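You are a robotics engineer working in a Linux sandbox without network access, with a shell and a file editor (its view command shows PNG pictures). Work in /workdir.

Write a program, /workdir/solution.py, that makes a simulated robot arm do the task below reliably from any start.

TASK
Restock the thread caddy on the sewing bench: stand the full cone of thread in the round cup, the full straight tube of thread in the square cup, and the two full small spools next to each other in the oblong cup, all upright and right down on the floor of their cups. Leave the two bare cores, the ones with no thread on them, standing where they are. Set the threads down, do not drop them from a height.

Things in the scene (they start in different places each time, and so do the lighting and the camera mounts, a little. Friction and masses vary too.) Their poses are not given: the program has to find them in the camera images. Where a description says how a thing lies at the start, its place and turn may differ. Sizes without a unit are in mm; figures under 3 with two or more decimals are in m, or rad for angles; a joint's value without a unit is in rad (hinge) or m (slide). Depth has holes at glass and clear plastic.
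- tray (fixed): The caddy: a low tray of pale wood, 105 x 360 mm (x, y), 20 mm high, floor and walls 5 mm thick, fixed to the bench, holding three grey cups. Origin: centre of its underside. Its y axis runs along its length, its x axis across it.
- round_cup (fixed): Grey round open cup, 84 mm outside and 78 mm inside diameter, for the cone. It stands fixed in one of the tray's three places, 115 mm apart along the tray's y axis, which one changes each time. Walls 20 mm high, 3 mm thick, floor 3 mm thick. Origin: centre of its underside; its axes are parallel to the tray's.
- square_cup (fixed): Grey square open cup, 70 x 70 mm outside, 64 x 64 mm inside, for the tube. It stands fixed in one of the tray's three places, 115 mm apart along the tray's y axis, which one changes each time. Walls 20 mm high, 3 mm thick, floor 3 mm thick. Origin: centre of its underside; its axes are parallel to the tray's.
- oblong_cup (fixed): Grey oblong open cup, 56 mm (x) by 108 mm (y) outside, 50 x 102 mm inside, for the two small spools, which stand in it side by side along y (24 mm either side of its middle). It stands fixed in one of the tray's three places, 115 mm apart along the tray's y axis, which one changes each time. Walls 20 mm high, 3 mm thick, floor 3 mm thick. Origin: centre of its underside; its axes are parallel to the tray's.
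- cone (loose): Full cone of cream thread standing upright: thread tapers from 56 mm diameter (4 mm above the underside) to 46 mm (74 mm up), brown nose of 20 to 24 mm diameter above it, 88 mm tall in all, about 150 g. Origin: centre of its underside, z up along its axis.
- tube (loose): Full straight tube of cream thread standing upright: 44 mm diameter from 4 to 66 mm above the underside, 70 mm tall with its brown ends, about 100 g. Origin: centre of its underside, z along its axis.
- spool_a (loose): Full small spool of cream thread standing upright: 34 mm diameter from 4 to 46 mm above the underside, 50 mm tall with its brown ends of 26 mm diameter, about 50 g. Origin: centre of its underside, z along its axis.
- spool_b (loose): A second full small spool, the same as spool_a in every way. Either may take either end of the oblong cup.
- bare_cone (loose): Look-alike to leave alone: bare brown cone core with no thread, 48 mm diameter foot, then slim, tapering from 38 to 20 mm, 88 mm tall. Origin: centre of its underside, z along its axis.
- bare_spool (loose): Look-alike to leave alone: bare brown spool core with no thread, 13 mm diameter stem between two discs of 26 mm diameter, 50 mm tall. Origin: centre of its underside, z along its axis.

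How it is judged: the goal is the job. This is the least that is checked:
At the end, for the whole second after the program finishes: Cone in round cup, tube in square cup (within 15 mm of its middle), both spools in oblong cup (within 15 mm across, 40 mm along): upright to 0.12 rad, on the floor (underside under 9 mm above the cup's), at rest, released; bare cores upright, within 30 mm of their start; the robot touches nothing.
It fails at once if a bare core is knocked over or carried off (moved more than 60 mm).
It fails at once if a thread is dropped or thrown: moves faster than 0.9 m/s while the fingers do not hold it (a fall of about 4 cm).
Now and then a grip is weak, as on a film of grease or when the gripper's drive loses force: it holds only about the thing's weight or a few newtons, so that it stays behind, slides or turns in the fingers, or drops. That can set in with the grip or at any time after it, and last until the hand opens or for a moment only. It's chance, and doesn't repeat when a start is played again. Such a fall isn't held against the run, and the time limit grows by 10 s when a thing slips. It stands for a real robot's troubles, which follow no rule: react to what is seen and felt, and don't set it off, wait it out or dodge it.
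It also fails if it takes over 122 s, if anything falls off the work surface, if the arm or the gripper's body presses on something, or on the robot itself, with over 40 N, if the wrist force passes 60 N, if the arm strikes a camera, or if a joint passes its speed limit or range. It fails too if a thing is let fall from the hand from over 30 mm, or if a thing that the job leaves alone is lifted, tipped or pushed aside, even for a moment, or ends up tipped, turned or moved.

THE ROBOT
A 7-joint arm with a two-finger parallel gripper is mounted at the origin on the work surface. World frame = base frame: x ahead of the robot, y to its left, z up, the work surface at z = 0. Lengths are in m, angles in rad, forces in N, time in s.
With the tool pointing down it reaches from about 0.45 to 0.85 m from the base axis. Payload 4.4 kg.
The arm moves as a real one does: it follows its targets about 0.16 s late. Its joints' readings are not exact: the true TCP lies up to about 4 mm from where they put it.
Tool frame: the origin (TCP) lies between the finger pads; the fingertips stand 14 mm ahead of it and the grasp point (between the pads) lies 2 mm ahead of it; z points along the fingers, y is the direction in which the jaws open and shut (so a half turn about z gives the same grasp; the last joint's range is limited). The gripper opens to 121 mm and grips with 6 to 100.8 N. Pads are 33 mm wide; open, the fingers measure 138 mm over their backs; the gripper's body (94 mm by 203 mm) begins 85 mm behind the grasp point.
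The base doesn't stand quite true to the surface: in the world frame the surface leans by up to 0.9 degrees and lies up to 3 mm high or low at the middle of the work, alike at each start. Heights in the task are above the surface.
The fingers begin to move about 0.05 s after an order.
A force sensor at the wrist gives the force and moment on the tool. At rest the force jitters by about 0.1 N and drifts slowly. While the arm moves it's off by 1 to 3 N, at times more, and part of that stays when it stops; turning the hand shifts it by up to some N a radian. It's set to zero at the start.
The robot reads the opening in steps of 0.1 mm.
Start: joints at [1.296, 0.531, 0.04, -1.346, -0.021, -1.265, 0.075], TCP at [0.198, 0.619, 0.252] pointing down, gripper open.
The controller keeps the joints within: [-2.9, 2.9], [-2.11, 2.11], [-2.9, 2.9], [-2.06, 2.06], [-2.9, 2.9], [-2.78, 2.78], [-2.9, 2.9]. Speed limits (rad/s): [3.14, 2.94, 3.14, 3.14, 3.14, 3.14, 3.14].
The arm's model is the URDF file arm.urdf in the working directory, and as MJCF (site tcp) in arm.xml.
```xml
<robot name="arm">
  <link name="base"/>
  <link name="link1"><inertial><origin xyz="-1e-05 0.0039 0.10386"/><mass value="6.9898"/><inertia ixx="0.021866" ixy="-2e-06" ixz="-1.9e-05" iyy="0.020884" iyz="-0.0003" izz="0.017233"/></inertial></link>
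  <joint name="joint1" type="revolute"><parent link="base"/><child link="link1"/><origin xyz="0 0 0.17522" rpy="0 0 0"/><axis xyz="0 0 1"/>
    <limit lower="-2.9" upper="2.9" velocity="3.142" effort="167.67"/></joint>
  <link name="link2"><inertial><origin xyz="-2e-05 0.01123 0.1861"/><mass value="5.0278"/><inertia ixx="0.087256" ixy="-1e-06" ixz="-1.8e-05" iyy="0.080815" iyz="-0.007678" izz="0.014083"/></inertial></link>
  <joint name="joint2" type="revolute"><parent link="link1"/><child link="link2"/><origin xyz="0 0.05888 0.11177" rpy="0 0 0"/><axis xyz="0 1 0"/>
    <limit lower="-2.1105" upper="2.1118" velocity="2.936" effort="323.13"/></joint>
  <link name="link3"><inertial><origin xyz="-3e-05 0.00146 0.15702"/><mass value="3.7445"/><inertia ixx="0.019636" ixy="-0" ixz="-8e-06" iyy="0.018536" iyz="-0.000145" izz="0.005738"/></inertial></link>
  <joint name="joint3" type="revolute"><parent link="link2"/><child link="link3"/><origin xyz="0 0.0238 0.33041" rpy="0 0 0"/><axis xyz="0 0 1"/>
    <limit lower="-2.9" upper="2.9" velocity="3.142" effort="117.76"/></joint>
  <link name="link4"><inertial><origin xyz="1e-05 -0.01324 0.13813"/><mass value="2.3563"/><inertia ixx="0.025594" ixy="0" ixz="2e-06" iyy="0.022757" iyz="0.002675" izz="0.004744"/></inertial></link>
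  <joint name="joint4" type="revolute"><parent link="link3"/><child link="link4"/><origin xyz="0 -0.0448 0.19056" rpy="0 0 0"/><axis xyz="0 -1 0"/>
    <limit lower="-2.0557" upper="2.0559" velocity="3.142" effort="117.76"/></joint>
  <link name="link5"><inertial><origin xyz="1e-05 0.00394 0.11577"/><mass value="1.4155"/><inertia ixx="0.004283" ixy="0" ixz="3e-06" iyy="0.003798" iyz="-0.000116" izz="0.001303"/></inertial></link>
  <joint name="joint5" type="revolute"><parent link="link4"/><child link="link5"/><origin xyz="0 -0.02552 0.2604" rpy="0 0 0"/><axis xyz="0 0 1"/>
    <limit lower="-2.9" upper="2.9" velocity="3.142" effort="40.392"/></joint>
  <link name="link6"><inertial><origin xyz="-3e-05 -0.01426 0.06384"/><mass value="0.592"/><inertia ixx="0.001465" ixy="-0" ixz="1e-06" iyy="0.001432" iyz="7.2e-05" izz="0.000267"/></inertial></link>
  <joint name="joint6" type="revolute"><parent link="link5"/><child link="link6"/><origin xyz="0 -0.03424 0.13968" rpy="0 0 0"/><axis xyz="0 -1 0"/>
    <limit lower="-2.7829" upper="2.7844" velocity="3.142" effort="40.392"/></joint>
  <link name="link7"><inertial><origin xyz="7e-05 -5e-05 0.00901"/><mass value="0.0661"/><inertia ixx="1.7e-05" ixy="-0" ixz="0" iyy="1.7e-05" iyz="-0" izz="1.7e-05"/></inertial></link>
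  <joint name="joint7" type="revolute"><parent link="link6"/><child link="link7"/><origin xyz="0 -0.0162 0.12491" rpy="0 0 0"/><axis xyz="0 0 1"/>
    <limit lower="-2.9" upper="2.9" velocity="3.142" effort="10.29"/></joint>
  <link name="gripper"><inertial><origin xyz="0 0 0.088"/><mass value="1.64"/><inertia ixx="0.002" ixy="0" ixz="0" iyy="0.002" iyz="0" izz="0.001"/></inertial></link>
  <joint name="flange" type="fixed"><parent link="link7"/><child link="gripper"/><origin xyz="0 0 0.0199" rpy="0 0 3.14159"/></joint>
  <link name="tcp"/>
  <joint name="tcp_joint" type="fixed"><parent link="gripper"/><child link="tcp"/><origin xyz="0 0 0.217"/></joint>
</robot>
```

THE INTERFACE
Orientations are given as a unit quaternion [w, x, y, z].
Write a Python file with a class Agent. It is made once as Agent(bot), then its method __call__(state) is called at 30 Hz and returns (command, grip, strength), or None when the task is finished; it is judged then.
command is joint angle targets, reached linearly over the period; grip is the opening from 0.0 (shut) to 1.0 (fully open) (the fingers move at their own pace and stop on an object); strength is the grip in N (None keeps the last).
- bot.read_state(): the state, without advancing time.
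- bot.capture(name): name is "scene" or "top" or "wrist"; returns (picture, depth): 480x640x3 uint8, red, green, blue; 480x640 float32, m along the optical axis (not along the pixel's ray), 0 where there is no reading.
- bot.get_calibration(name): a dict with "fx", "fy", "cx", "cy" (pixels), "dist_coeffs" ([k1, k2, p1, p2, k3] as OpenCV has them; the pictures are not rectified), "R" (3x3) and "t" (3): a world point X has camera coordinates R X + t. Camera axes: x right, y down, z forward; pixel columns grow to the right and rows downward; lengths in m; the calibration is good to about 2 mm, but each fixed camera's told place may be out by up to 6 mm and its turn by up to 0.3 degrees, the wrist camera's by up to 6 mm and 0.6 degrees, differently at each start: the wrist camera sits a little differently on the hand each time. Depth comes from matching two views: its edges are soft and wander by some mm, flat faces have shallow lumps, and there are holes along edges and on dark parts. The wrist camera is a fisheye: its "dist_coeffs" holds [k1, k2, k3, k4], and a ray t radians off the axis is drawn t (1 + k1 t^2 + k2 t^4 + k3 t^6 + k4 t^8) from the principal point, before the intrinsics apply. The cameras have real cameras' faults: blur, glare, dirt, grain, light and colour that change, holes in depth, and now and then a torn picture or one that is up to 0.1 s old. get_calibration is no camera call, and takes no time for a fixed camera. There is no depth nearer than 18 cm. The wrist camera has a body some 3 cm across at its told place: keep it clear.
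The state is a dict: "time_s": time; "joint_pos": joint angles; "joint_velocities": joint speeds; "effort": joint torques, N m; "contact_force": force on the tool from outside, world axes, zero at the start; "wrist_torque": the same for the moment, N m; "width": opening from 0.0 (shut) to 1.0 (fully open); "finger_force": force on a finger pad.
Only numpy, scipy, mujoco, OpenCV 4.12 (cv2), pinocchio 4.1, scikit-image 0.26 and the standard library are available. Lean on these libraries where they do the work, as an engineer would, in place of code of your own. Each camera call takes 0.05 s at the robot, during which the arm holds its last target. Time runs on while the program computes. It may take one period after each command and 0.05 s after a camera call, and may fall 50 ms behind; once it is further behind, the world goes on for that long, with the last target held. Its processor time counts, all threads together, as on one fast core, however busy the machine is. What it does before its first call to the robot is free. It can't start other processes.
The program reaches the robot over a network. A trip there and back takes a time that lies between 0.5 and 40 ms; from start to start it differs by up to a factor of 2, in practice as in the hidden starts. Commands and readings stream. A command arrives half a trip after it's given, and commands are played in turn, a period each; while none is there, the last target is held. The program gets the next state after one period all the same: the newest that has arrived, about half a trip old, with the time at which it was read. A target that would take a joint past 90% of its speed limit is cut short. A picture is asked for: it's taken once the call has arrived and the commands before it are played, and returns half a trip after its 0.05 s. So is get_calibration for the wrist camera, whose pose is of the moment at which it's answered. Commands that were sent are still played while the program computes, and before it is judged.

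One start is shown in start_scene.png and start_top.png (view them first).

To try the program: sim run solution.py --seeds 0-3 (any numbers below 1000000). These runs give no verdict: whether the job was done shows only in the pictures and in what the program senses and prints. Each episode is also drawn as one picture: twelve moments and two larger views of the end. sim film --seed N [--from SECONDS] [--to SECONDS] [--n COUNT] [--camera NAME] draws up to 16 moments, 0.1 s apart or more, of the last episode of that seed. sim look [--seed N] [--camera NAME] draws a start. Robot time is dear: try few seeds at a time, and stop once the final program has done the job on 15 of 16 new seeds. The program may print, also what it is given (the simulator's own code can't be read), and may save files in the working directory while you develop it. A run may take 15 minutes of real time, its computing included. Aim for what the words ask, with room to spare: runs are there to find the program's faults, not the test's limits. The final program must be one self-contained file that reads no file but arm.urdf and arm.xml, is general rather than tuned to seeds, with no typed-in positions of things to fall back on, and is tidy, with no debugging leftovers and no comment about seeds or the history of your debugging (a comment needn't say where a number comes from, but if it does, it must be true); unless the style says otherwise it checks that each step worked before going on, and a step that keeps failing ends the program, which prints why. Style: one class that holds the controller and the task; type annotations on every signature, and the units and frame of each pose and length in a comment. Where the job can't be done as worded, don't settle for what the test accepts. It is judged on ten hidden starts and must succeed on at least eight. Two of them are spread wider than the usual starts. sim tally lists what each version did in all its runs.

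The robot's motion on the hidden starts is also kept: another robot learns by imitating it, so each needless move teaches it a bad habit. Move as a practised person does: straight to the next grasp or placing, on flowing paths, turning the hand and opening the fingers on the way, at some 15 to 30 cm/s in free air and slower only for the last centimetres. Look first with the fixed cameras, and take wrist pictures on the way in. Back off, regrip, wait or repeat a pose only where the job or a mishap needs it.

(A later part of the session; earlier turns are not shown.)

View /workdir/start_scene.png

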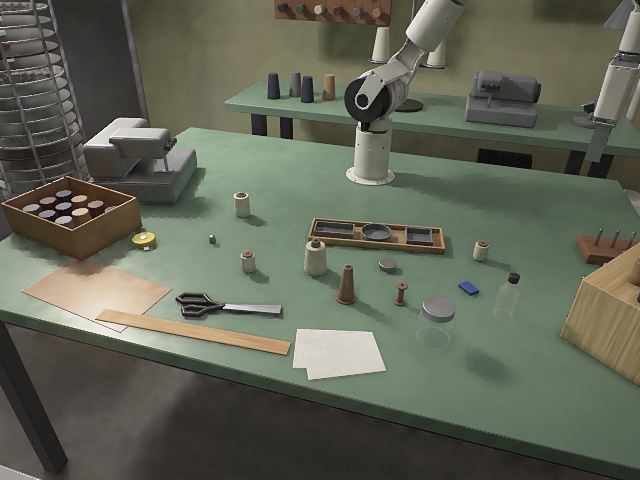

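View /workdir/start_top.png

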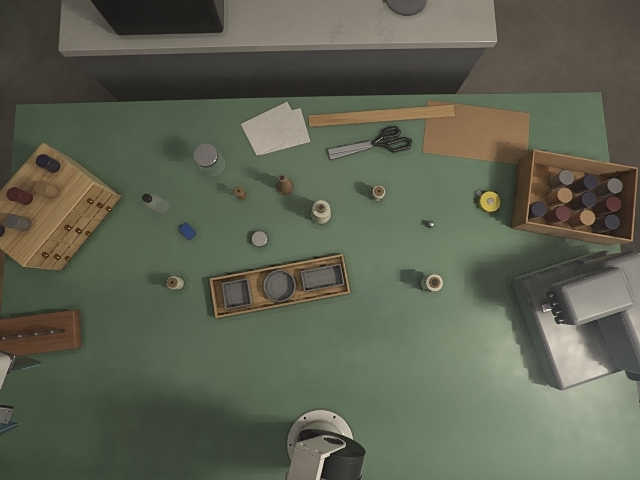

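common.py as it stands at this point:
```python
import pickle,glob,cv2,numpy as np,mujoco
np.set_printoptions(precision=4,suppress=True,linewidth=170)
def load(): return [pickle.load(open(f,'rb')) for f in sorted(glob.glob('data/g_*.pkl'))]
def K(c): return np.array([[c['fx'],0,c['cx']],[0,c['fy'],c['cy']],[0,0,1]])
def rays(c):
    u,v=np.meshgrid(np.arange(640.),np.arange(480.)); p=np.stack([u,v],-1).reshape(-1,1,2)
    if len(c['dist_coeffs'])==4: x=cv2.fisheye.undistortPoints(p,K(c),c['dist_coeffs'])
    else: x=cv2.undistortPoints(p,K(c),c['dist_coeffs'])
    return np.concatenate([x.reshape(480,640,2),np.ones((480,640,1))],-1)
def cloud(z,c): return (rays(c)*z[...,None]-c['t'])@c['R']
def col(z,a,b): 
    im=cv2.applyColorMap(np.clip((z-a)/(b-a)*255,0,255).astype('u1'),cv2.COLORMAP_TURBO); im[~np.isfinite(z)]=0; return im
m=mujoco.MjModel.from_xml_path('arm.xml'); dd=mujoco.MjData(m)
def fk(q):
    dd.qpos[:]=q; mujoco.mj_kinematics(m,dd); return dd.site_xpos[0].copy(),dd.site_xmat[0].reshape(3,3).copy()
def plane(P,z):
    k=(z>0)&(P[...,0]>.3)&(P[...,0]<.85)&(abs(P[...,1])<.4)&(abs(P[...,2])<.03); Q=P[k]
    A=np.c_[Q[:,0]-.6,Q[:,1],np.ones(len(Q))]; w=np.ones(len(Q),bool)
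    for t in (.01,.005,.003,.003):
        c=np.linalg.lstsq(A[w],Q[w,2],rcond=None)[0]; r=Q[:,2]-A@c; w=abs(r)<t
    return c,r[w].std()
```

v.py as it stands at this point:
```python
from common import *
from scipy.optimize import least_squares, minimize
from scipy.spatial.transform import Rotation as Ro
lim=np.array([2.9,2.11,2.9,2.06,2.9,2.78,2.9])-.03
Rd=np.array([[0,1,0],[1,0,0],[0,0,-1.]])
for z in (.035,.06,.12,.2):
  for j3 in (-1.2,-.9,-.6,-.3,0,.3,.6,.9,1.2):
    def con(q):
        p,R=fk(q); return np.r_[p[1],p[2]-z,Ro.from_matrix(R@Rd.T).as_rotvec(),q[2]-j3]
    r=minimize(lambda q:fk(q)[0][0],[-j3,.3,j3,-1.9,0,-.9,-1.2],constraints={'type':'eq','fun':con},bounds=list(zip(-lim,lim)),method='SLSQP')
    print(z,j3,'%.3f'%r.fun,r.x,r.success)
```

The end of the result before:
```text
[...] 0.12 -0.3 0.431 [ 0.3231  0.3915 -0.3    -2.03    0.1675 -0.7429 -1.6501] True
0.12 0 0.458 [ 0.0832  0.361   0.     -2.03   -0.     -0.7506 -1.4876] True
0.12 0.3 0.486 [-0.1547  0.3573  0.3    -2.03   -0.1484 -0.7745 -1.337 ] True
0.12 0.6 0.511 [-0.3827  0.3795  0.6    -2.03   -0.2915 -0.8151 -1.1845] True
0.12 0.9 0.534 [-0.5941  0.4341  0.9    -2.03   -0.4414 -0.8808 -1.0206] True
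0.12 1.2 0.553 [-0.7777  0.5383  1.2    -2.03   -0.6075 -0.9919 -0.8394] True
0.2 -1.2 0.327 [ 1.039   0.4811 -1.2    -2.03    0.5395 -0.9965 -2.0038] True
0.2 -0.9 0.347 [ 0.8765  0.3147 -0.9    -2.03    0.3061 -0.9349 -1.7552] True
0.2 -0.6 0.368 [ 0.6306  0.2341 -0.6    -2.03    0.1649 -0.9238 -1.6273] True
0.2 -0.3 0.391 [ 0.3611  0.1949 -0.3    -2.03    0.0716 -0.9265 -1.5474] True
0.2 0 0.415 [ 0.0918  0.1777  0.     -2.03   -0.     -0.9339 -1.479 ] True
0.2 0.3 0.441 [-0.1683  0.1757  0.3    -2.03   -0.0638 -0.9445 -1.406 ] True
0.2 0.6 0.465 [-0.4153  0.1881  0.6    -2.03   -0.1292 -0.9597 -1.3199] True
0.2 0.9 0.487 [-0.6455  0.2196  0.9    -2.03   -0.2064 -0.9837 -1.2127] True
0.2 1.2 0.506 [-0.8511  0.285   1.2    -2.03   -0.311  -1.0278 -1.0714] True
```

```bash
cd /workdir; cat > v0.py <<'E'
import numpy as np, cv2, mujoco, pickle, time, itertools
from scipy import ndimage as ndi
from scipy.spatial.transform import Rotation as Ro
DT=1/30
LIM=np.array([2.9,2.11,2.9,2.06,2.9,2.78,2.9])-.025
TH={'cone':(.028,.088,.056),'tube':(.022,.070,.045),'spool':(.017,.05,.036)}
class Agent:
    def __init__(s,bot):
        s.m=mujoco.MjModel.from_xml_path('arm.xml'); s.d=mujoco.MjData(s.m); s.bot=bot
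        s.state=bot.read_state(); s.q=s.state['joint_pos'].copy(); s.grip=1.
        p,R=s.fk(s.q); s.pose=np.r_[p,np.arctan2(R[1,0],R[0,0]),s.q[2]]
        s.log=[]; s.pics=[]; s.gen=s.run(); s.tag=''
    def fk(s,q):
        s.d.qpos[:]=q; mujoco.mj_kinematics(s.m,s.d); return s.d.site_xpos[0].copy(),s.d.site_xmat[0].reshape(3,3).copy()
    def ik(s,pose,q):
        c,n=np.cos(pose[3]),np.sin(pose[3]); Rd=np.array([[c,n,0],[n,-c,0],[0,0,-1]]); q=q.copy(); J=np.zeros((7,7)); J[6,2]=1
        for _ in range(3):
            p,R=s.fk(q); mujoco.mj_comPos(s.m,s.d); mujoco.mj_jacSite(s.m,s.d,J[:3],J[3:6],0)
            e=np.r_[pose[:3]-p,Ro.from_matrix(Rd@R.T).as_rotvec(),pose[4]-q[2]]
            q=np.clip(q+np.linalg.solve(J.T@J+1e-6*np.eye(7),J.T@e),-LIM,LIM)
        return q
    def __call__(s,state):
        s.state=state; r=next(s.gen,None)
        s.log.append((s.tag,dict(state),s.q.copy(),s.pose.copy(),s.grip))
        if r is None: pickle.dump(dict(log=s.log,pics=s.pics,info=s.info),open('data/r_%d.pkl'%time.time_ns(),'wb'))
        return r
    def step(s,pose):
        s.pose=pose.copy(); s.q=s.ik(pose,s.q); return s.q,s.grip,20.
    def snap(s,tag,cal=False):
        a=s.bot.read_state(); im,z=s.bot.capture('wrist'); b=s.bot.read_state()
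        s.pics.append((tag,im,z,a,b,len(s.log)))
    def move(s,g,zc,snaps=(),h0=.03,h1=.04):
        a=s.pose.copy(); L=np.hypot(*(g-a)[:2]); u=(1-np.cos(np.linspace(0,np.pi,80)))/2; b=min(.08,L/2)
        z1=max(zc,a[2]); zA=min(a[2]+h0,z1); zB=g[2]+h1
        P=a+u[:,None]*(g-a); f=lambda t:(1-np.sqrt(np.clip(t,0,1)))**2
        P[:,2]=z1+(zc-z1)*u-(z1-zA)*f(u*L/b)-(zc-zB)*f((1-u)*L/b)
        P=np.vstack([np.linspace(a,P[0],12)[:-1],P,np.linspace(P[-1],g,16)[1:]])
        ds=np.linalg.norm(np.diff(P[:,:3],axis=0),axis=1); k=np.r_[True,ds>1e-6]; P=P[k]; ds=ds[k[1:]]; S=np.r_[0,np.cumsum(ds)]
        v=np.minimum(.27,.04+3*(S[-1]-S)); v[0]=v[-1]=0
        for i in range(1,len(v)): v[i]=min(v[i],np.sqrt(v[i-1]**2+2*.8*ds[i-1]))
        for i in range(len(v)-2,-1,-1): v[i]=min(v[i],np.sqrt(v[i+1]**2+2*.8*ds[i]))
        T=np.r_[0,np.cumsum(2*ds/(v[1:]+v[:-1]))]; snaps=list(snaps)
        for t in np.arange(DT,T[-1]+DT,DT):
            yield s.step(np.array([np.interp(t,T,P[:,j]) for j in range(5)]))
            if snaps and S[-1]-np.interp(t,T,S)<snaps[0]: snaps.pop(0); s.snap(s.tag)
    def wait(s,n):
        for _ in range(n): yield s.step(s.pose)
    def sw(s,xy): return np.interp(np.hypot(*xy),[0.385,0.40,0.415,0.44,0.47,0.52,0.60],[-1.5,-1.15,-0.9,-0.6,-0.35,-0.1,0])
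    def run(s):
        import sys; sys.path.insert(0,'/workdir'); import common as C
        im,z=s.bot.capture('top'); cal=s.bot.get_calibration('top'); wc=s.bot.get_calibration('wrist'); s.snap('start')
        P=C.cloud(z,cal); pl,_=C.plane(P,z); h=P[...,2]-(pl[0]*(P[...,0]-.6)+pl[1]*P[...,1]+pl[2]); h[z==0]=0
        L,n=ndi.label((h>.026)&(P[...,0]>.25)&(P[...,0]<1)&(abs(P[...,1])<.6)); th=[]
        for j in range(1,n+1):
            b=L==j
            if not 10<b.sum()<900: continue
            top=np.percentile(h[b],95); u=b&(h>.7*top); dia=2*np.sqrt((z[u]**2).sum()/432**2/np.pi); xy=P[u][:,:2].mean(0)
            for k,(t,lo,hi) in dict(cone=(.087,.038,.052),tube=(.071,.036,.05),spool=(.051,.027,.037)).items():
                if abs(top-t)<.007 and lo<dia<hi: th.append((k,xy))
        k=(h>.007)&(h<.026)&(P[...,0]>.25)&(P[...,0]<.85)&(abs(P[...,1])<.4); L,n=ndi.label(ndi.binary_closing(k,iterations=1)); j=np.argmax(np.bincount(L.ravel())[1:])+1
        c,wh,an=cv2.minAreaRect((P[(L==j)&k][:,:2]*1000).astype('f4')); c=np.array(c)/1000; an=np.radians(an if wh[0]<wh[1] else an-90); ey=np.array([-np.sin(an),np.cos(an)])
        slot=dict(spool=.115,cone=0,tube=-.115)
        s.info=dict(th=th,c=c,an=an,wc=wc,cal=cal,top=(im,z)); print(th,c,an); side=[.024,-.024]
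        for k,xy in sorted(th,key=lambda t:TH[t[0]][1]):
            r,H,g=TH[k]; s.grip=(2*r+.032)/.121; s.tag='to_'+k
            yield from s.move(np.r_[xy,g+.003,np.pi/2+an,s.sw(xy)],.13,(.12,.05,.015))
            yield from s.wait(8); s.snap('at_'+k); s.grip=0; s.tag='close'; yield from s.wait(18); s.snap('held_'+k)
            t=c+ey*(slot[k]+(side.pop() if k=='spool' else 0)); s.tag='carry_'+k
            yield from s.move(np.r_[t,g+.003+.045,np.pi/2+an,s.sw(t)],g+.11,(.10,.02),h1=.01)
            yield from s.wait(8); s.snap('over_'+k); s.tag='lower'; f0=s.state['contact_force'][2]
            while s.state['contact_force'][2]-f0<4 and s.pose[2]>g-.003:
                yield s.step(s.pose-[0,0,(.08 if s.pose[2]>g+.02 else .015)*DT,0,0])
            s.tag='touch'; yield from s.wait(8); s.grip=(2*r+.02)/.121; s.tag='open'; yield from s.wait(12)
        s.tag='leave'; yield from s.move(s.pose+[0.02,0,.12,0,0],s.pose[2]+.12,(),h1=0); yield from s.wait(8); s.snap('end')
E
sim run v0.py --seeds 0-0; ls pics data
```

```text
seed 0: stopped at 33.21 s: the program stopped with an error, or used up its computing time (33.21 s, 0.07 s of it while the program computed)
  peaks (forces smoothed over 0.04 s; joint_speed as a share of its limit): {'wrist_N': 46.6, 'joint_speed': 0.3}
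  printed:
    Traceback (most recent call last):
      File "/workdir/v0.py", line 25, in __call__
        if r is None: pickle.dump(dict(log=s.log,pics=s.pics,info=s.info),open('data/r_%d.pkl'%time.time_ns(),'wb'))
                      ~~~~~~~~~~~^^^^^^^^^^^^^^^^^^^^^^^^^^^^^^^^^^^^^^^^^^^^^^^^^^^^^^^^^^^^^^^^^^^^^^^^^^^^^^^^^^^
    OSError: [Errno 27] File too large
    [('spool', array([ 0.6644, -0.1229])), ('cone', array([0.6347, 0.0376])), ('tube', array([ 0.5731, -0.1453])), ('spool', array([0.5559, 0.283 ]))] [0.4571 0.0052] -0.20510641398770613
seed 0 drawn, picture: /workdir/pics/film_11_0.png
1 run
data:
g_1799212772355381693.pkl
g_1799212793030368611.pkl
g_1799212793190323920.pkl
g_1799212793745247357.pkl
g_1799212794032498625.pkl
g_1799212800990996564.pkl
g_1799212801052916076.pkl
g_1799212801198313063.pkl
g_1799212802137497192.pkl
g_1799212806734573182.pkl
r_1799213106416889793.pkl

pics:
film_11_0.png
```

View /workdir/pics/film_11_0.png

```bash
cd /workdir; ls -la data; df -h .
```

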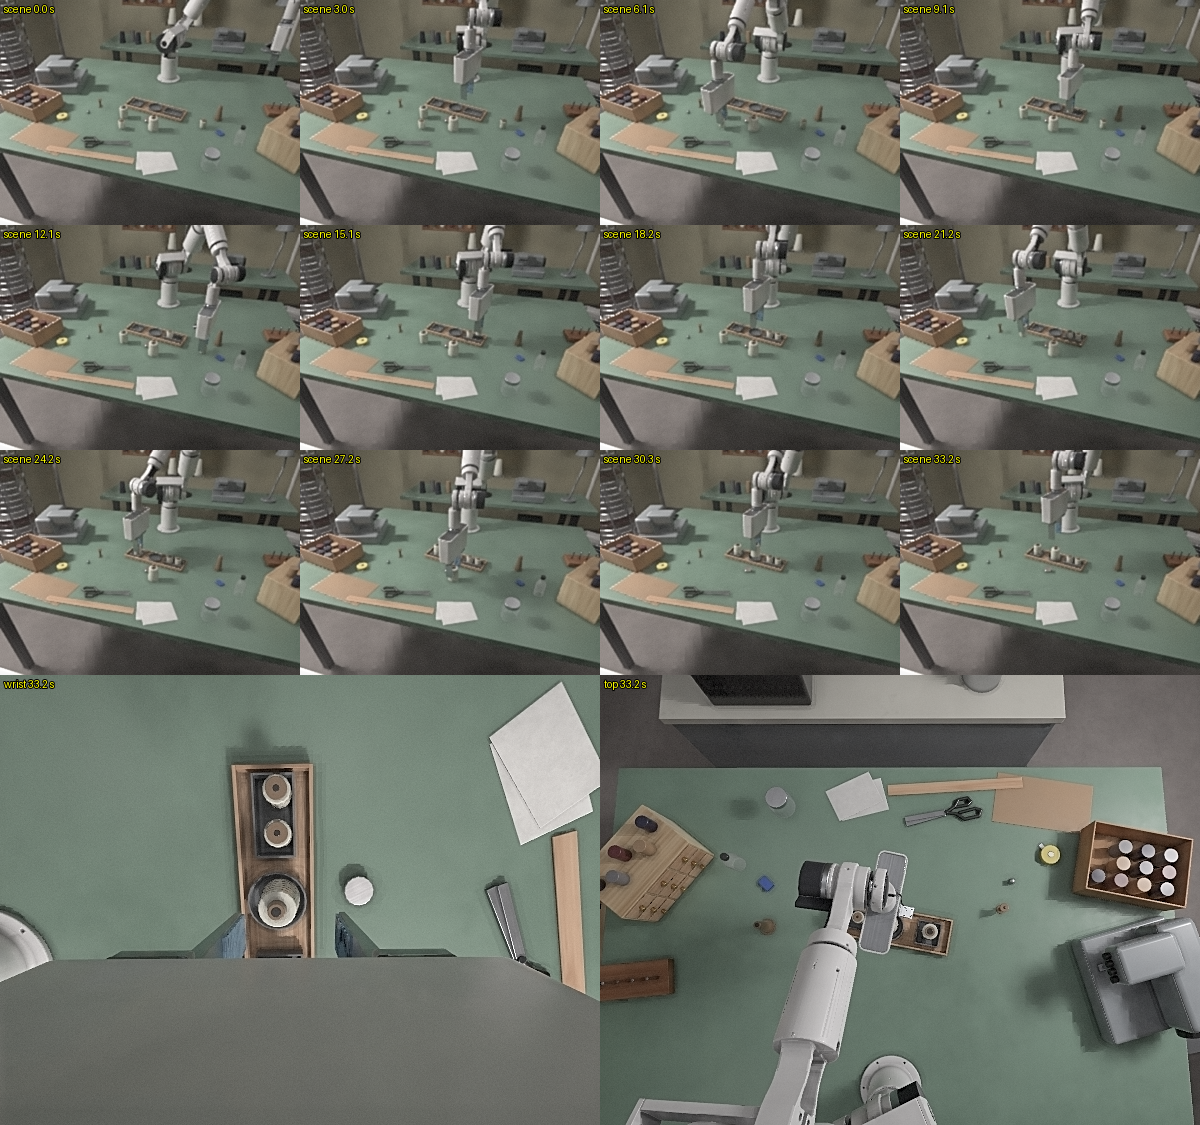

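```text
total 254584
drwxr-xr-x 2 agent agent     4096 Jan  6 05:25 .
drwxr-xr-x 4 agent agent     4096 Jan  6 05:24 ..
-rw-r--r-- 1 agent agent 19356098 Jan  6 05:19 g_1799212772355381693.pkl
-rw-r--r-- 1 agent agent 19356098 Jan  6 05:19 g_1799212793030368611.pkl
-rw-r--r-- 1 agent agent 19356098 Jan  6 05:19 g_1799212793190323920.pkl
-rw-r--r-- 1 agent agent 19356098 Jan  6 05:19 g_1799212793745247357.pkl
-rw-r--r-- 1 agent agent 19356098 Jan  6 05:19 g_1799212794032498625.pkl
-rw-r--r-- 1 agent agent 19356098 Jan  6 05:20 g_1799212800990996564.pkl
-rw-r--r-- 1 agent agent 19356098 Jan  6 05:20 g_1799212801052916076.pkl
-rw-r--r-- 1 agent agent 19356098 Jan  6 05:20 g_1799212801198313063.pkl
-rw-r--r-- 1 agent agent 19356098 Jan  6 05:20 g_1799212802137497192.pkl
-rw-r--r-- 1 agent agent 19356098 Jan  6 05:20 g_1799212806734573182.pkl
-rw-r--r-- 1 agent agent 67108864 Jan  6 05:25 r_1799213106416889793.pkl
Filesystem      Size  Used Avail Use% Mounted on
/dev/vda        252G  2.2G   79G   3% /
```

```bash
cd /workdir; cat > v.py <<'E'
from common import *
u=pickle._Unpickler(open(glob.glob('data/r_*')[0],'rb'))
try: u.load()
except Exception as e: print(repr(e))
T=[v for v in u.memo.values() if isinstance(v,tuple)]
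log=[v for v in T if len(v)==5 and isinstance(v[0],str) and isinstance(v[1],dict)]
pics=[v for v in T if len(v)==6 and isinstance(v[0],str) and isinstance(v[3],dict)]
pickle.dump((log,pics),open('data/run0.pk','wb')); print(len(log),len(pics))
for i,(tag,st,q,pose,g) in enumerate(log):
    if 85<i<250 or tag=='touch':
        p,R=fk(st['joint_pos']); print(i,tag,'%.3f'%st['time_s'],(pose[:3]*1e3).round(1),(p*1e3).round(1),st['contact_force'].round(1),'w %.1f ff %.1f'%(st['width']*121,st['finger_force']))
for p in pics: print(p[0],p[3]['time_s'],p[4]['time_s'],log[p[5]-1][1]['time_s'],log[p[5]][1]['time_s'],log[p[5]+1][1]['time_s'])
E
python v.py
```

```text
EOFError()
894 30
86 to_spool 3.133 [586.4   0.9 150.4] [553.4  53.9 159.9] [-0.6  0.3 -0.1] w 66.0 ff 0.0
87 to_spool 3.167 [591.2  -6.6 149.2] [558.2  46.4 158.7] [-1.1 -0.  -0.9] w 66.0 ff 0.0
88 to_spool 3.200 [595.9 -14.1 147.9] [562.9  38.8 157.5] [-0.8 -0.6 -0.1] w 66.0 ff 0.0
89 to_spool 3.233 [600.6 -21.7 146.7] [567.7  31.3 156.2] [ 0.4 -0.6 -0.5] w 66.0 ff 0.0
90 to_spool 3.267 [605.4 -29.2 145.4] [572.4  23.8 155. ] [ 0.2 -0.   0.8] w 66.0 ff 0.0
91 to_spool 3.300 [610.1 -36.8 144.2] [577.2  16.2 153.8] [-0.  -0.6 -0.3] w 66.0 ff 0.0
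92 to_spool 3.333 [614.9 -44.3 143. ] [581.9   8.7 152.5] [ 0.2 -0.7 -0.9] w 66.0 ff 0.0
93 to_spool 3.367 [619.6 -51.9 141.7] [586.7   1.1 151.3] [-0.5 -1.  -0.2] w 66.0 ff 0.0
94 to_spool 3.400 [624.4 -59.4 140.4] [591.5  -6.4 150.1] [-1.  -0.7  0.7] w 66.0 ff 0.0
95 to_spool 3.433 [629.1 -66.9 138.8] [596.2 -14.  148.8] [-0.5  0.3  1.4] w 66.0 ff 0.0
96 to_spool 3.467 [633.8 -74.3 136.8] [601.  -21.5 147.6] [-0.4  0.  -0.1] w 66.0 ff 0.0
97 to_spool 3.500 [638.4 -81.7 134.4] [605.7 -29.  146.4] [ 0.5  0.6 -1.1] w 66.0 ff 0.0
98 to_spool 3.533 [642.9 -88.8 131.3] [610.5 -36.6 145.1] [ 0.8  0.2 -1.6] w 66.0 ff 0.0
99 to_spool 3.658 [647.3 -95.7 127.6] [627.7 -64.2 139.5] [ 0.3 -2.  -0.8] w 66.0 ff 0.0
100 to_spool 3.692 [ 651.4 -102.3  123.1] [630.8 -70.  137.8] [ 1.1 -2.8 -0.1] w 66.0 ff 0.0
101 to_spool 3.725 [ 655.2 -108.4  117.7] [632.9 -74.5 136.3] [-1.1 -1.1 -0.3] w 66.0 ff 0.0
102 to_spool 3.758 [ 658.5 -113.6  111.2] [635.  -78.2 135.1] [-0.8 -0.   0.5] w 66.0 ff 0.0
103 to_spool 3.792 [ 661.  -117.6  104.3] [637.8 -81.9 133.8] [-1.3  0.3  0.9] w 66.0 ff 0.0
104 to_spool 3.825 [ 662.8 -120.3   97.4] [641.3 -86.2 132.2] [0.2 0.6 1.5] w 66.0 ff 0.0
105 to_spool 3.858 [ 663.7 -121.9   90.9] [645.2 -91.  129.7] [0.5 0.9 1.4] w 66.0 ff 0.0
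106 to_spool 3.892 [ 664.2 -122.7   84.7] [648.8 -96.3 126.2] [0.3 0.3 0.7] w 66.0 ff 0.0
107 to_spool 3.925 [ 664.4 -122.9   79.1] [ 652.3 -101.5  121.7] [-0.2  0.1  0.8] w 66.0 ff 0.0
108 to_spool 4.058 [ 664.4 -122.9   74. ] [ 660.2 -117.2   97.8] [ 0.7 -1.7 -0.4] w 66.0 ff 0.0
109 to_spool 4.092 [ 664.4 -122.9   69.4] [ 660.6 -119.    92.9] [ 0.2 -1.5 -1.7] w 66.0 ff 0.0
110 to_spool 4.125 [ 664.4 -122.9   65.2] [ 660.9 -120.1   89.3] [-0.5 -1.6 -1.5] w 66.0 ff 0.0
111 to_spool 4.158 [ 664.4 -122.9   61.5] [ 661.6 -120.9   86.5] [-0.9 -1.8 -1. ] w 66.0 ff 0.0
112 to_spool 4.192 [ 664.4 -122.9   58.1] [ 662.8 -121.4   83.9] [ 0.2 -1.   0.5] w 66.0 ff 0.0
113 to_spool 4.225 [ 664.4 -122.9   55. ] [ 664.1 -121.8   81.2] [ 0.3 -1.   1. ] w 66.0 ff 0.0
114 to_spool 4.258 [ 664.4 -122.9   52.2] [ 665.  -121.9   78.1] [ 0.5 -0.8  1.4] w 66.0 ff 0.0
115 to_spool 4.292 [ 664.4 -122.9   49.7] [ 665.3 -122.    74.5] [-0.3  0.1  0.5] w 66.0 ff 0.0
116 to_spool 4.417 [ 664.4 -122.9   47.4] [ 664.7 -121.9   60.5] [-1.2  0.5 -0.9] w 66.0 ff 0.0
117 to_spool 4.450 [ 664.4 -122.9   45.3] [ 664.4 -121.9   57.8] [-0.   0.6 -1.7] w 66.0 ff 0.0
118 to_spool 4.483 [ 664.4 -122.9   43.5] [ 664.2 -121.9   55.6] [-0.6  0.5 -1.1] w 66.0 ff 0.0
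119 to_spool 4.517 [ 664.4 -122.9   41.7] [ 664.2 -122.    54. ] [-0.4  0.2 -0.6] w 66.0 ff 0.0
120 to_spool 4.550 [ 664.4 -122.9   40.9] [ 664.4 -122.1   52.5] [ 0.2  0.7 -0.3] w 66.0 ff 0.0
121 to_spool 4.583 [ 664.4 -122.9   40.1] [ 664.7 -122.2   51. ] [-0.  0. -0.] w 66.0 ff 0.0
122 to_spool 4.617 [ 664.4 -122.9   39.3] [ 664.8 -122.4   49.4] [-0.3 -0.2  0.2] w 66.0 ff 0.0
123 to_spool 4.650 [ 664.4 -122.9   39. ] [ 664.9 -122.5   47.7] [ 0.1  0.1 -0.2] w 66.0 ff 0.0
124 to_spool 4.683 [ 664.4 -122.9   39. ] [ 664.8 -122.6   46. ] [-0.7 -0.9  0.3] w 66.0 ff 0.0
125 to_spool 4.717 [ 664.4 -122.9   39. ] [ 664.7 -122.6   44.4] [-0.5 -0.2 -0. ] w 66.0 ff 0.0
126 to_spool 4.750 [ 664.4 -122.9   39. ] [ 664.5 -122.7   43. ] [-0.6 -0.5  0.1] w 66.0 ff 0.0
127 to_spool 4.783 [ 664.4 -122.9   39. ] [ 664.4 -122.7   41.8] [-0.6 -0.2 -0.7] w 66.0 ff 0.0
128 to_spool 4.817 [ 664.4 -122.9   39. ] [ 664.3 -122.7   40.9] [-0.4  0.  -0.6] w 66.0 ff 0.0
129 to_spool 4.850 [ 664.4 -122.9   39. ] [ 664.3 -122.8   40.2] [-0.3 -0.3 -0.6] w 66.0 ff 0.0
130 to_spool 4.883 [ 664.4 -122.9   39. ] [ 664.3 -122.8   39.8] [-0.3 -0.1 -0.2] w 66.0 ff 0.0
131 to_spool 4.917 [ 664.4 -122.9   39. ] [ 664.3 -122.8   39.6] [-0.2  0.2 -0. ] w 66.0 ff 0.0
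132 close 4.950 [ 664.4 -122.9   39. ] [ 664.4 -122.8   39.5] [-0.3  0.2 -0.1] w 66.0 ff 0.0
133 close 5.083 [ 664.4 -122.9   39. ] [ 664.6 -122.9   39.4] [-0.3  0.1 -0.1] w 66.0 ff 0.0
134 close 5.117 [ 664.4 -122.9   39. ] [ 664.6 -122.9   39.4] [-0.4  0.1 -0. ] w 66.0 ff 0.0
135 close 5.150 [ 664.4 -122.9   39. ] [ 664.6 -122.9   39.4] [-0.5  0.1 -0.1] w 65.8 ff 0.0
136 close 5.183 [ 664.4 -122.9   39. ] [ 664.6 -122.9   39.3] [-0.3  0.1 -0.2] w 63.4 ff 0.0
137 close 5.217 [ 664.4 -122.9   39. ] [ 664.5 -122.9   39.3] [-0.3 -0.   0.1] w 59.4 ff 0.0
138 close 5.250 [ 664.4 -122.9   39. ] [ 664.5 -122.9   39.3] [-0.5 -0.3 -0. ] w 54.5 ff 0.0
139 close 5.283 [ 664.4 -122.9   39. ] [ 664.5 -122.9   39.2] [-0.2  0.  -0.1] w 49.4 ff 0.0
140 close 5.317 [ 664.4 -122.9   39. ] [ 664.5 -122.9   39.2] [-0.4  0.  -0.1] w 44.2 ff 0.0
141 close 5.350 [ 664.4 -122.9   39. ] [ 664.5 -122.9   39.1] [-0.3  0.3  0.2] w 38.7 ff 0.0
142 close 5.383 [ 664.4 -122.9   39. ] [ 664.5 -122.9   39.1] [-1.   0.4  1.1] w 33.5 ff 17.9
143 close 5.417 [ 664.4 -122.9   39. ] [ 664.5 -122.9   39.1] [-0.4  0.4  0.7] w 33.4 ff 20.0
144 close 5.450 [ 664.4 -122.9   39. ] [ 664.4 -122.9   39.1] [-0.4  0.4  0.7] w 33.4 ff 20.0
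145 close 5.483 [ 664.4 -122.9   39. ] [ 664.5 -122.9   39.1] [-0.3  0.3  0.7] w 33.4 ff 20.0
146 close 5.517 [ 664.4 -122.9   39. ] [ 664.5 -122.9   39.1] [-0.4  0.2  0.6] w 33.4 ff 20.0
147 close 5.550 [ 664.4 -122.9   39. ] [ 664.5 -122.9   39.1] [-0.3  0.2  0.8] w 33.4 ff 20.0
148 close 5.583 [ 664.4 -122.9   39. ] [ 664.5 -122.9   39.1] [-0.3  0.3  0.6] w 33.4 ff 20.0
149 close 5.617 [ 664.4 -122.9   39. ] [ 664.5 -122.9   39.1] [-0.4  0.3  0.7] w 33.4 ff 20.0
150 carry_spool 5.650 [ 664.4 -122.9   40.1] [ 664.5 -122.9   39.1] [-0.4  0.4  0.7] w 33.4 ff 20.0
151 carry_spool 5.775 [ 664.4 -122.9   41.2] [ 664.5 -122.9   39.1] [-0.3  0.4  1.9] w 33.4 ff 20.0
152 carry_spool 5.808 [ 664.4 -122.9   43.1] [ 664.4 -122.9   39.1] [-0.3  0.6  1.6] w 33.4 ff 20.0
153 carry_spool 5.842 [ 664.4 -122.9   46.2] [ 664.5 -122.9   39.1] [-0.2  0.3  1.7] w 33.4 ff 20.0
154 carry_spool 5.875 [ 664.4 -122.9   50.1] [ 664.5 -122.9   39.1] [-0.4  0.3  1.8] w 33.4 ff 20.0
155 carry_spool 5.908 [ 664.4 -122.9   55. ] [ 664.4 -122.9   39.1] [ 0.2  0.1 -0.5] w 33.4 ff 20.0
156 carry_spool 5.942 [ 664.4 -122.9   60.8] [ 664.1 -122.9   39.3] [ 0.5  0.  -0.9] w 33.4 ff 20.0
157 carry_spool 5.975 [ 664.4 -122.9   67.5] [ 663.5 -122.8   40. ] [-0.1 -0.2 -1.3] w 33.4 ff 20.0
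158 carry_spool 6.008 [ 664.3 -122.8   75. ] [ 662.9 -122.7   41.5] [-0.5  0.6 -1.5] w 33.4 ff 20.0
159 carry_spool 6.042 [ 663.9 -122.3   83.4] [ 662.6 -122.7   43.8] [-0.   0.  -1.7] w 33.4 ff 20.0
160 carry_spool 6.075 [ 662.9 -121.3   92.3] [ 662.6 -122.7   47.2] [-0.6  0.8 -1.7] w 33.4 ff 20.0
161 carry_spool 6.108 [ 661.5 -119.6  101. ] [ 662.7 -122.7   51.6] [-0.2  0.4 -1.8] w 33.4 ff 20.0
162 carry_spool 6.142 [ 659.3 -117.1  109.4] [ 663.  -122.7   56.9] [-1.1  0.3 -1.7] w 33.4 ff 20.0
163 carry_spool 6.175 [ 656.4 -113.8  117.2] [ 663.2 -122.8   63.2] [-0.9 -0.1 -0.2] w 33.4 ff 20.0
164 carry_spool 6.208 [ 652.8 -109.6  124.3] [ 663.2 -122.9   70.1] [-1.  -0.9 -0.9] w 33.4 ff 20.0
165 carry_spool 6.242 [ 648.5 -104.7  130.4] [ 662.9 -122.9   77.7] [-0.8 -1.  -0.6] w 33.4 ff 20.0
166 carry_spool 6.275 [643.6 -99.  135.4] [ 662.2 -122.5   85.5] [-1.1 -1.2 -0.7] w 33.4 ff 20.0
167 carry_spool 6.308 [638.3 -92.9 139.3] [ 661.1 -121.4   93.6] [-0.9 -2.2 -0.6] w 33.4 ff 20.0
168 carry_spool 6.342 [632.7 -86.5 142.2] [ 659.4 -119.6  101.5] [-1.5 -1.6 -0. ] w 33.4 ff 20.0
169 carry_spool 6.375 [626.9 -79.8 144.1] [ 657.5 -117.1  109.4] [ 1.  -1.5 -0. ] w 33.4 ff 20.0
170 carry_spool 6.408 [621.1 -73.1 145.3] [ 655.  -113.8  116.8] [ 0.5 -1.2  0.4] w 33.4 ff 20.0
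171 carry_spool 6.442 [615.2 -66.3 145.9] [ 651.7 -109.8  123.4] [ 0.  -1.1  0. ] w 33.4 ff 20.0
172 carry_spool 6.475 [609.3 -59.5 146. ] [ 647.8 -105.   129.2] [-0.4 -1.   1.1] w 33.4 ff 20.0
173 carry_spool 6.508 [603.4 -52.8 146. ] [643.3 -99.6 134. ] [-2.  -1.5  0.4] w 33.4 ff 20.0
174 carry_spool 6.542 [597.5 -46.  146. ] [638.3 -93.7 138. ] [-0.5 -2.   1. ] w 33.4 ff 20.0
175 carry_spool 6.575 [591.6 -39.2 146. ] [632.7 -87.4 141.1] [-1.5 -1.1  0.8] w 33.4 ff 20.0
176 carry_spool 6.608 [585.7 -32.4 146. ] [627.1 -80.9 143.3] [-0.9 -0.6  0.6] w 33.4 ff 20.0
177 carry_spool 6.642 [579.8 -25.6 146. ] [621.4 -74.2 144.9] [ 0.4 -0.7  0.6] w 33.4 ff 20.0
178 carry_spool 6.675 [573.9 -18.8 146. ] [615.7 -67.4 145.9] [ 0.3 -0.6  0.8] w 33.4 ff 20.0
179 carry_spool 6.708 [568. -12. 146.] [609.9 -60.6 146.6] [ 1.4 -0.1  1.3] w 33.4 ff 20.0
180 carry_spool 6.742 [562.1  -5.2 146. ] [604.1 -53.7 147. ] [-0.2 -0.4  0.3] w 33.4 ff 20.0
181 carry_spool 6.775 [556.2   1.6 146. ] [598.1 -46.8 147.2] [-0.7 -0.5 -0.7] w 33.4 ff 20.0
182 carry_spool 6.808 [550.3   8.4 146. ] [592.2 -40.  147.3] [ 0.2 -1.2 -0.6] w 33.4 ff 20.0
183 carry_spool 6.842 [544.3  15.2 146. ] [586.3 -33.1 147.4] [ 0.6 -0.7  0.7] w 33.4 ff 20.0
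184 carry_spool 6.875 [538.4  22.  146. ] [580.4 -26.3 147.4] [ 0.5 -0.4  1.1] w 33.4 ff 20.0
185 carry_spool 6.908 [532.5  28.8 146. ] [574.5 -19.4 147.5] [-1.3  0.7  0.6] w 33.4 ff 20.0
186 carry_spool 6.942 [526.6  35.6 146. ] [568.6 -12.6 147.5] [-0.3  0.4  0.2] w 33.4 ff 20.0
187 carry_spool 6.975 [520.7  42.3 145.7] [562.8  -5.7 147.5] [-0.1 -0.2  0.3] w 33.4 ff 20.0
188 carry_spool 7.008 [514.8  49.1 145. ] [556.9   1.1 147.5] [-0.6 -0.2  0.4] w 33.4 ff 20.0
189 carry_spool 7.042 [509.   55.9 143.9] [551.    7.9 147.5] [-0.3 -0.7  0.1] w 33.4 ff 20.0
190 carry_spool 7.175 [503.2  62.5 142.1] [528.4  34.3 147.3] [-2.7  2.6  0.2] w 33.4 ff 20.0
191 carry_spool 7.208 [497.7  68.9 139.6] [524.3  39.  147.3] [-2.4  2.4  0. ] w 33.4 ff 20.0
192 carry_spool 7.242 [492.8  74.5 136.5] [521.4  42.6 147.2] [-0.6  1.1 -0.8] w 33.4 ff 20.0
193 carry_spool 7.275 [488.7  79.2 132.9] [518.8  45.9 146.9] [ 0.1 -0.8 -0.4] w 33.4 ff 20.0
194 carry_spool 7.308 [485.2  83.2 129. ] [515.7  49.4 146.2] [ 1.  -0.6  0.4] w 33.4 ff 20.0
195 carry_spool 7.342 [482.5  86.4 124.8] [512.1  53.5 145.1] [ 2.  -1.4  0.6] w 33.4 ff 20.0
196 carry_spool 7.375 [480.3  88.9 120.5] [507.9  58.2 143.5] [ 0.7 -0.2  0.2] w 33.4 ff 20.0
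197 carry_spool 7.408 [478.7  90.7 116.3] [503.5  63.2 141.5] [-1.   1.   0.8] w 33.4 ff 20.0
198 carry_spool 7.442 [477.6  92.  112.2] [499.1  68.2 139. ] [-1.5  1.9 -0.2] w 33.4 ff 20.0
199 carry_spool 7.475 [476.8  92.9 108.4] [495.1  73.  136.2] [-1.5  1.5  0.2] w 33.4 ff 20.0
200 carry_spool 7.508 [476.2  93.5 104.9] [491.5  77.4 133.1] [-1.5  1.3 -0.3] w 33.4 ff 20.0
201 carry_spool 7.542 [475.9  93.9 101.7] [488.4  81.2 129.7] [-0.7  1.7 -0.4] w 33.4 ff 20.0
202 carry_spool 7.575 [475.7  94.1  98.8] [485.8  84.4 126. ] [-0.5  1.4 -1.1] w 33.4 ff 20.0
203 carry_spool 7.700 [475.6  94.2  96.1] [479.4  91.4 111.9] [-0.9  1.2 -1.9] w 33.4 ff 20.0
204 carry_spool 7.733 [475.6  94.3  93.7] [478.3  92.1 108.8] [-1.1  1.3 -1.3] w 33.4 ff 20.0
205 carry_spool 7.767 [475.6  94.3  91.5] [477.5  92.5 106.5] [-1.1  0.7 -0.8] w 33.4 ff 20.0
206 carry_spool 7.800 [475.6  94.3  89.5] [477.1  92.8 104.4] [-0.4  0.8 -0.5] w 33.4 ff 20.0
207 carry_spool 7.833 [475.6  94.3  87.7] [477.   93.1 102.5] [-0.4  0.5 -0.2] w 33.4 ff 20.0
208 carry_spool 7.867 [475.6  94.3  86.1] [476.9  93.3 100.6] [-0.1  0.2  0.3] w 33.4 ff 20.0
209 carry_spool 7.900 [475.6  94.3  84.7] [476.8  93.4  98.5] [-0.3  0.9  0.3] w 33.4 ff 20.0
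210 carry_spool 7.933 [475.6  94.3  84.1] [476.7  93.5  96.3] [-0.4  1.3  0.2] w 33.4 ff 20.0
211 carry_spool 7.967 [475.6  94.3  84. ] [476.5  93.5  94.1] [-0.5  0.2 -0.4] w 33.4 ff 20.0
212 carry_spool 8.000 [475.6  94.3  84. ] [476.3  93.6  92.1] [-0.9 -0.1 -0.6] w 33.4 ff 20.0
213 carry_spool 8.033 [475.6  94.3  84. ] [476.1  93.6  90.1] [-0.5 -0.3 -1.1] w 33.4 ff 20.0
214 carry_spool 8.067 [475.6  94.3  84. ] [475.9  93.6  88.3] [-0.6  0.7 -0.9] w 33.4 ff 20.0
215 carry_spool 8.100 [475.6  94.3  84. ] [475.8  93.6  86.9] [-0.2  0.3 -0.6] w 33.4 ff 20.0
216 carry_spool 8.133 [475.6  94.3  84. ] [475.6  93.7  85.9] [-0.5 -0.1 -1.1] w 33.4 ff 20.0
217 carry_spool 8.167 [475.6  94.3  84. ] [475.6  93.7  85.2] [-0.8  0.1 -0.7] w 33.4 ff 20.0
218 carry_spool 8.200 [475.6  94.3  84. ] [475.6  93.8  84.8] [-0.5  0.2 -0.7] w 33.4 ff 20.0
219 carry_spool 8.233 [475.6  94.3  84. ] [475.6  93.9  84.5] [-0.3  0.2 -0.3] w 33.4 ff 20.0
220 lower 8.267 [475.6  94.3  81.3] [475.7  94.   84.4] [-0.3  0.2 -0.5] w 33.4 ff 20.0
221 lower 8.400 [475.6  94.3  78.7] [475.8  94.2  84.4] [-0.4 -0.1 -0.2] w 33.4 ff 20.0
222 lower 8.433 [475.6  94.3  76. ] [475.8  94.2  84.3] [-0.5 -0.1 -0.2] w 33.4 ff 20.0
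223 lower 8.467 [475.6  94.3  73.3] [475.8  94.3  84.3] [-0.7 -0.   0.2] w 33.4 ff 20.0
224 lower 8.500 [475.6  94.3  70.7] [476.   94.3  83.9] [-0.4  0.1  0.4] w 33.4 ff 20.0
225 lower 8.533 [475.6  94.3  68. ] [476.1  94.4  83.1] [-0.4  0.4  0.2] w 33.4 ff 20.0
226 lower 8.567 [475.6  94.3  65.3] [476.2  94.5  81.8] [ 0.1 -0.1 -0.1] w 33.4 ff 20.0
227 lower 8.600 [475.6  94.3  62.7] [476.2  94.6  80. ] [-0.1 -0.3 -0.1] w 33.4 ff 20.0
228 lower 8.633 [475.6  94.3  60. ] [476.1  94.7  77.8] [-0.  -1.  -0.7] w 33.4 ff 20.0
229 lower 8.667 [475.6  94.3  57.3] [475.9  94.8  75.3] [-0.3 -0.6 -0.8] w 33.4 ff 20.0
230 lower 8.700 [475.6  94.3  54.7] [475.7  94.8  72.7] [-0.4 -0.6  0. ] w 33.4 ff 20.0
231 lower 8.733 [475.6  94.3  54.2] [475.6  94.9  70. ] [0.4 0.3 0.2] w 33.4 ff 20.0
232 lower 8.767 [475.6  94.3  53.7] [475.4  94.9  67.3] [ 0.7  0.2 -0.6] w 33.4 ff 20.0
233 lower 8.800 [475.6  94.3  53.2] [475.3  94.9  64.6] [ 0.1  0.3 -0.7] w 33.4 ff 20.0
234 lower 8.833 [475.6  94.3  52.7] [475.3  94.9  61.9] [-0.5  0.4 -1.4] w 33.4 ff 20.0
235 lower 8.867 [475.6  94.3  52.2] [475.1  94.7  59.5] [-0.8  0.2 -1.6] w 33.4 ff 20.0
236 lower 8.900 [475.6  94.3  51.7] [475.   94.6  57.5] [-0.4 -0.3 -1.2] w 33.4 ff 20.0
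237 lower 8.933 [475.6  94.3  51.2] [474.9  94.5  56. ] [-1.4  0.1 -0.8] w 33.4 ff 20.0
238 lower 8.967 [475.6  94.3  50.7] [474.9  94.4  54.8] [-0.8 -0.6 -0.3] w 33.4 ff 20.0
239 lower 9.000 [475.6  94.3  50.2] [475.   94.4  53.9] [-0.5 -0.4 -0.4] w 33.4 ff 20.0
240 lower 9.033 [475.6  94.3  49.7] [475.2  94.3  53.3] [-0.4 -0.3  0.1] w 33.4 ff 20.0
241 lower 9.067 [475.6  94.3  49.2] [475.3  94.3  52.8] [-0.7 -0.2 -0.5] w 33.4 ff 20.0
242 lower 9.100 [475.6  94.3  48.7] [475.5  94.4  52.3] [-0.7 -0.  -0.4] w 33.4 ff 20.0
243 lower 9.133 [475.6  94.3  48.2] [475.6  94.4  51.9] [-0.3 -0.1 -0.2] w 33.4 ff 20.0
244 lower 9.167 [475.6  94.3  47.7] [475.7  94.4  51.4] [-0.3 -0.  -0.4] w 33.4 ff 20.0
245 lower 9.200 [475.6  94.3  47.2] [475.7  94.3  50.9] [-0.3 -0.2 -0.5] w 33.4 ff 20.0
246 lower 9.233 [475.6  94.3  46.7] [475.8  94.3  50.5] [-0.5  0.1 -0.4] w 33.4 ff 20.0
247 lower 9.267 [475.6  94.3  46.2] [475.8  94.3  49.9] [-0.  -0.  -0.3] w 33.4 ff 20.0
248 lower 9.300 [475.6  94.3  45.7] [475.8  94.3  49.4] [-0.4 -0.1 -0.5] w 33.4 ff 20.0
249 lower 9.333 [475.6  94.3  45.2] [475.7  94.3  48.9] [-0.1  0.1 -0.6] w 33.4 ff 20.0
251 touch 9.400 [475.6  94.3  44.7] [475.8  94.3  48. ] [-2.5  2.1 22.1] w 33.4 ff 20.0
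252 touch 9.433 [475.6  94.3  44.7] [475.8  94.3  47.9] [-4.4  2.1 32.7] w 33.4 ff 20.0
253 touch 9.467 [475.6  94.3  44.7] [475.8  94.3  47.8] [-5.3  2.2 35.2] w 33.4 ff 20.0
254 touch 9.500 [475.6  94.3  44.7] [475.8  94.3  47.8] [-6.4  2.3 36.6] w 33.4 ff 20.0
255 touch 9.533 [475.6  94.3  44.7] [475.9  94.3  47.7] [-7.   2.6 38.1] w 33.4 ff 20.0
256 touch 9.567 [475.6  94.3  44.7] [475.9  94.3  47.6] [-7.5  2.1 38.3] w 33.4 ff 20.0
257 touch 9.600 [475.6  94.3  44.7] [475.9  94.3  47.5] [-5.9  1.4 36.4] w 33.4 ff 20.0
258 touch 9.633 [475.6  94.3  44.7] [475.9  94.3  47.3] [-7.   1.9 38. ] w 33.4 ff 20.0
441 touch 16.500 [485.4 141.3  43.2] [485.5 141.3  46.5] [-3.5  1.3 25.7] w 33.4 ff 20.0
442 touch 16.533 [485.4 141.3  43.2] [485.5 141.3  46.4] [-5.2  2.1 30.7] w 33.4 ff 20.0
443 touch 16.567 [485.4 141.3  43.2] [485.5 141.3  46.4] [-5.7  2.  32.8] w 33.4 ff 20.0
444 touch 16.600 [485.4 141.3  43.2] [485.5 141.3  46.3] [-7.2  1.9 37.9] w 33.4 ff 20.0
445 touch 16.633 [485.4 141.3  43.2] [485.6 141.3  46.3] [-6.6  1.9 37.8] w 33.4 ff 20.0
446 touch 16.667 [485.4 141.3  43.2] [485.6 141.3  46.2] [-8.8  1.9 39.5] w 33.4 ff 20.0
447 touch 16.700 [485.4 141.3  43.2] [485.6 141.3  46.1] [-8.9  1.6 37.2] w 33.4 ff 20.0
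448 touch 16.733 [485.4 141.3  43.2] [485.6 141.3  46. ] [-8.2  1.6 36.3] w 33.4 ff 20.0
639 touch 23.867 [ 433.6 -107.4   52.7] [ 433.8 -107.3   56. ] [-3.   5.4 33.3] w 43.3 ff 20.0
640 touch 23.900 [ 433.6 -107.4   52.7] [ 433.8 -107.4   56. ] [-4.3  6.7 37.8] w 43.3 ff 20.0
641 touch 23.933 [ 433.6 -107.4   52.7] [ 433.8 -107.4   55.9] [-5.   7.  38.1] w 43.3 ff 20.0
642 touch 23.967 [ 433.6 -107.4   52.7] [ 433.8 -107.4   55.8] [-3.9  5.5 37.2] w 43.3 ff 20.0
643 touch 24.000 [ 433.6 -107.4   52.7] [ 433.8 -107.4   55.7] [-3.8  5.  38. ] w 43.3 ff 20.0
644 touch 24.033 [ 433.6 -107.4   52.7] [ 433.8 -107.4   55.5] [-5.5  5.7 38.1] w 43.3 ff 20.0
645 touch 24.067 [ 433.6 -107.4   52.7] [ 433.8 -107.4   55.3] [-5.2  5.2 39.3] w 43.3 ff 20.0
646 touch 24.100 [ 433.6 -107.4   52.7] [ 433.8 -107.5   55.1] [-4.4  4.6 37. ] w 43.3 ff 20.0
833 touch 31.100 [457.1   5.2  63.7] [457.1   5.2  66.8] [-1.4  0.8 12.9] w 48.3 ff 20.5
834 touch 31.133 [457.1   5.2  63.7] [457.2   5.2  66.6] [-3.5  3.2 31.1] w 48.3 ff 21.1
835 touch 31.167 [457.1   5.2  63.7] [457.2   5.2  66.6] [-5.4  4.  35.3] w 48.3 ff 21.2
836 touch 31.200 [457.1   5.2  63.7] [457.2   5.2  66.5] [-5.6  4.3 39. ] w 48.3 ff 21.3
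837 touch 31.233 [457.1   5.2  63.7] [457.2   5.2  66.5] [-6.   4.8 42.2] w 48.3 ff 21.5
838 touch 31.267 [457.1   5.2  63.7] [457.2   5.2  66.5] [-6.8  4.9 44.3] w 48.3 ff 21.5
839 touch 31.300 [457.1   5.2  63.7] [457.2   5.2  66.4] [-6.9  4.7 44.9] w 48.3 ff 21.6
840 touch 31.333 [457.1   5.2  63.7] [457.2   5.1  66.4] [-6.7  4.3 42.6] w 48.3 ff 21.5
start 0.1083 0.2 33.1 0.0 0.3
to_spool 3.5333 3.625 3.5 3.5333 3.6583
to_spool 3.925 4.025 3.8917 3.925 4.0583
to_spool 4.2917 4.3833 4.2583 4.2917 4.4167
at_spool 4.95 5.05 4.9167 4.95 5.0833
held_spool 5.65 5.7417 5.6167 5.65 5.775
carry_spool 7.0417 7.1417 7.0083 7.0417 7.175
carry_spool 7.575 7.6667 7.5417 7.575 7.7
over_spool 8.2667 8.3667 8.2333 8.2667 8.4
to_spool 11.0333 11.125 11.0 11.0333 11.1583
to_spool 11.425 11.525 11.3917 11.425 11.5583
to_spool 11.7917 11.8833 11.7583 11.7917 11.9167
at_spool 12.45 12.55 12.4167 12.45 12.5833
held_spool 13.15 13.2417 13.1167 13.15 13.275
carry_spool 14.075 14.175 14.0417 14.075 14.2083
carry_spool 14.575 14.6667 14.5417 14.575 14.7
over_spool 15.2667 15.3667 15.2333 15.2667 15.4
to_tube 18.4667 18.5583 18.4333 18.4667 18.5917
to_tube 18.825 18.925 18.7917 18.825 18.9583
to_tube 19.225 19.3167 19.1917 19.225 19.35
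at_tube 19.8833 19.9833 19.85 19.8833 20.0167
held_tube 20.5833 20.675 20.55 20.5833 20.7083
carry_tube 21.475 21.575 21.4417 21.475 21.6083
carry_tube 21.975 22.0667 21.9417 21.975 22.1
over_tube 22.6667 22.7667 22.6333 22.6667 22.8
to_cone 25.6 25.6917 25.5667 25.6 25.725
to_cone 25.9583 26.0583 25.925 25.9583 26.0917
to_cone 26.325 26.4167 26.2917 26.325 26.45
at_cone 26.9833 27.0833 26.95 26.9833 27.1167
held_cone 27.6833 27.775 27.65 27.6833 27.8083
```

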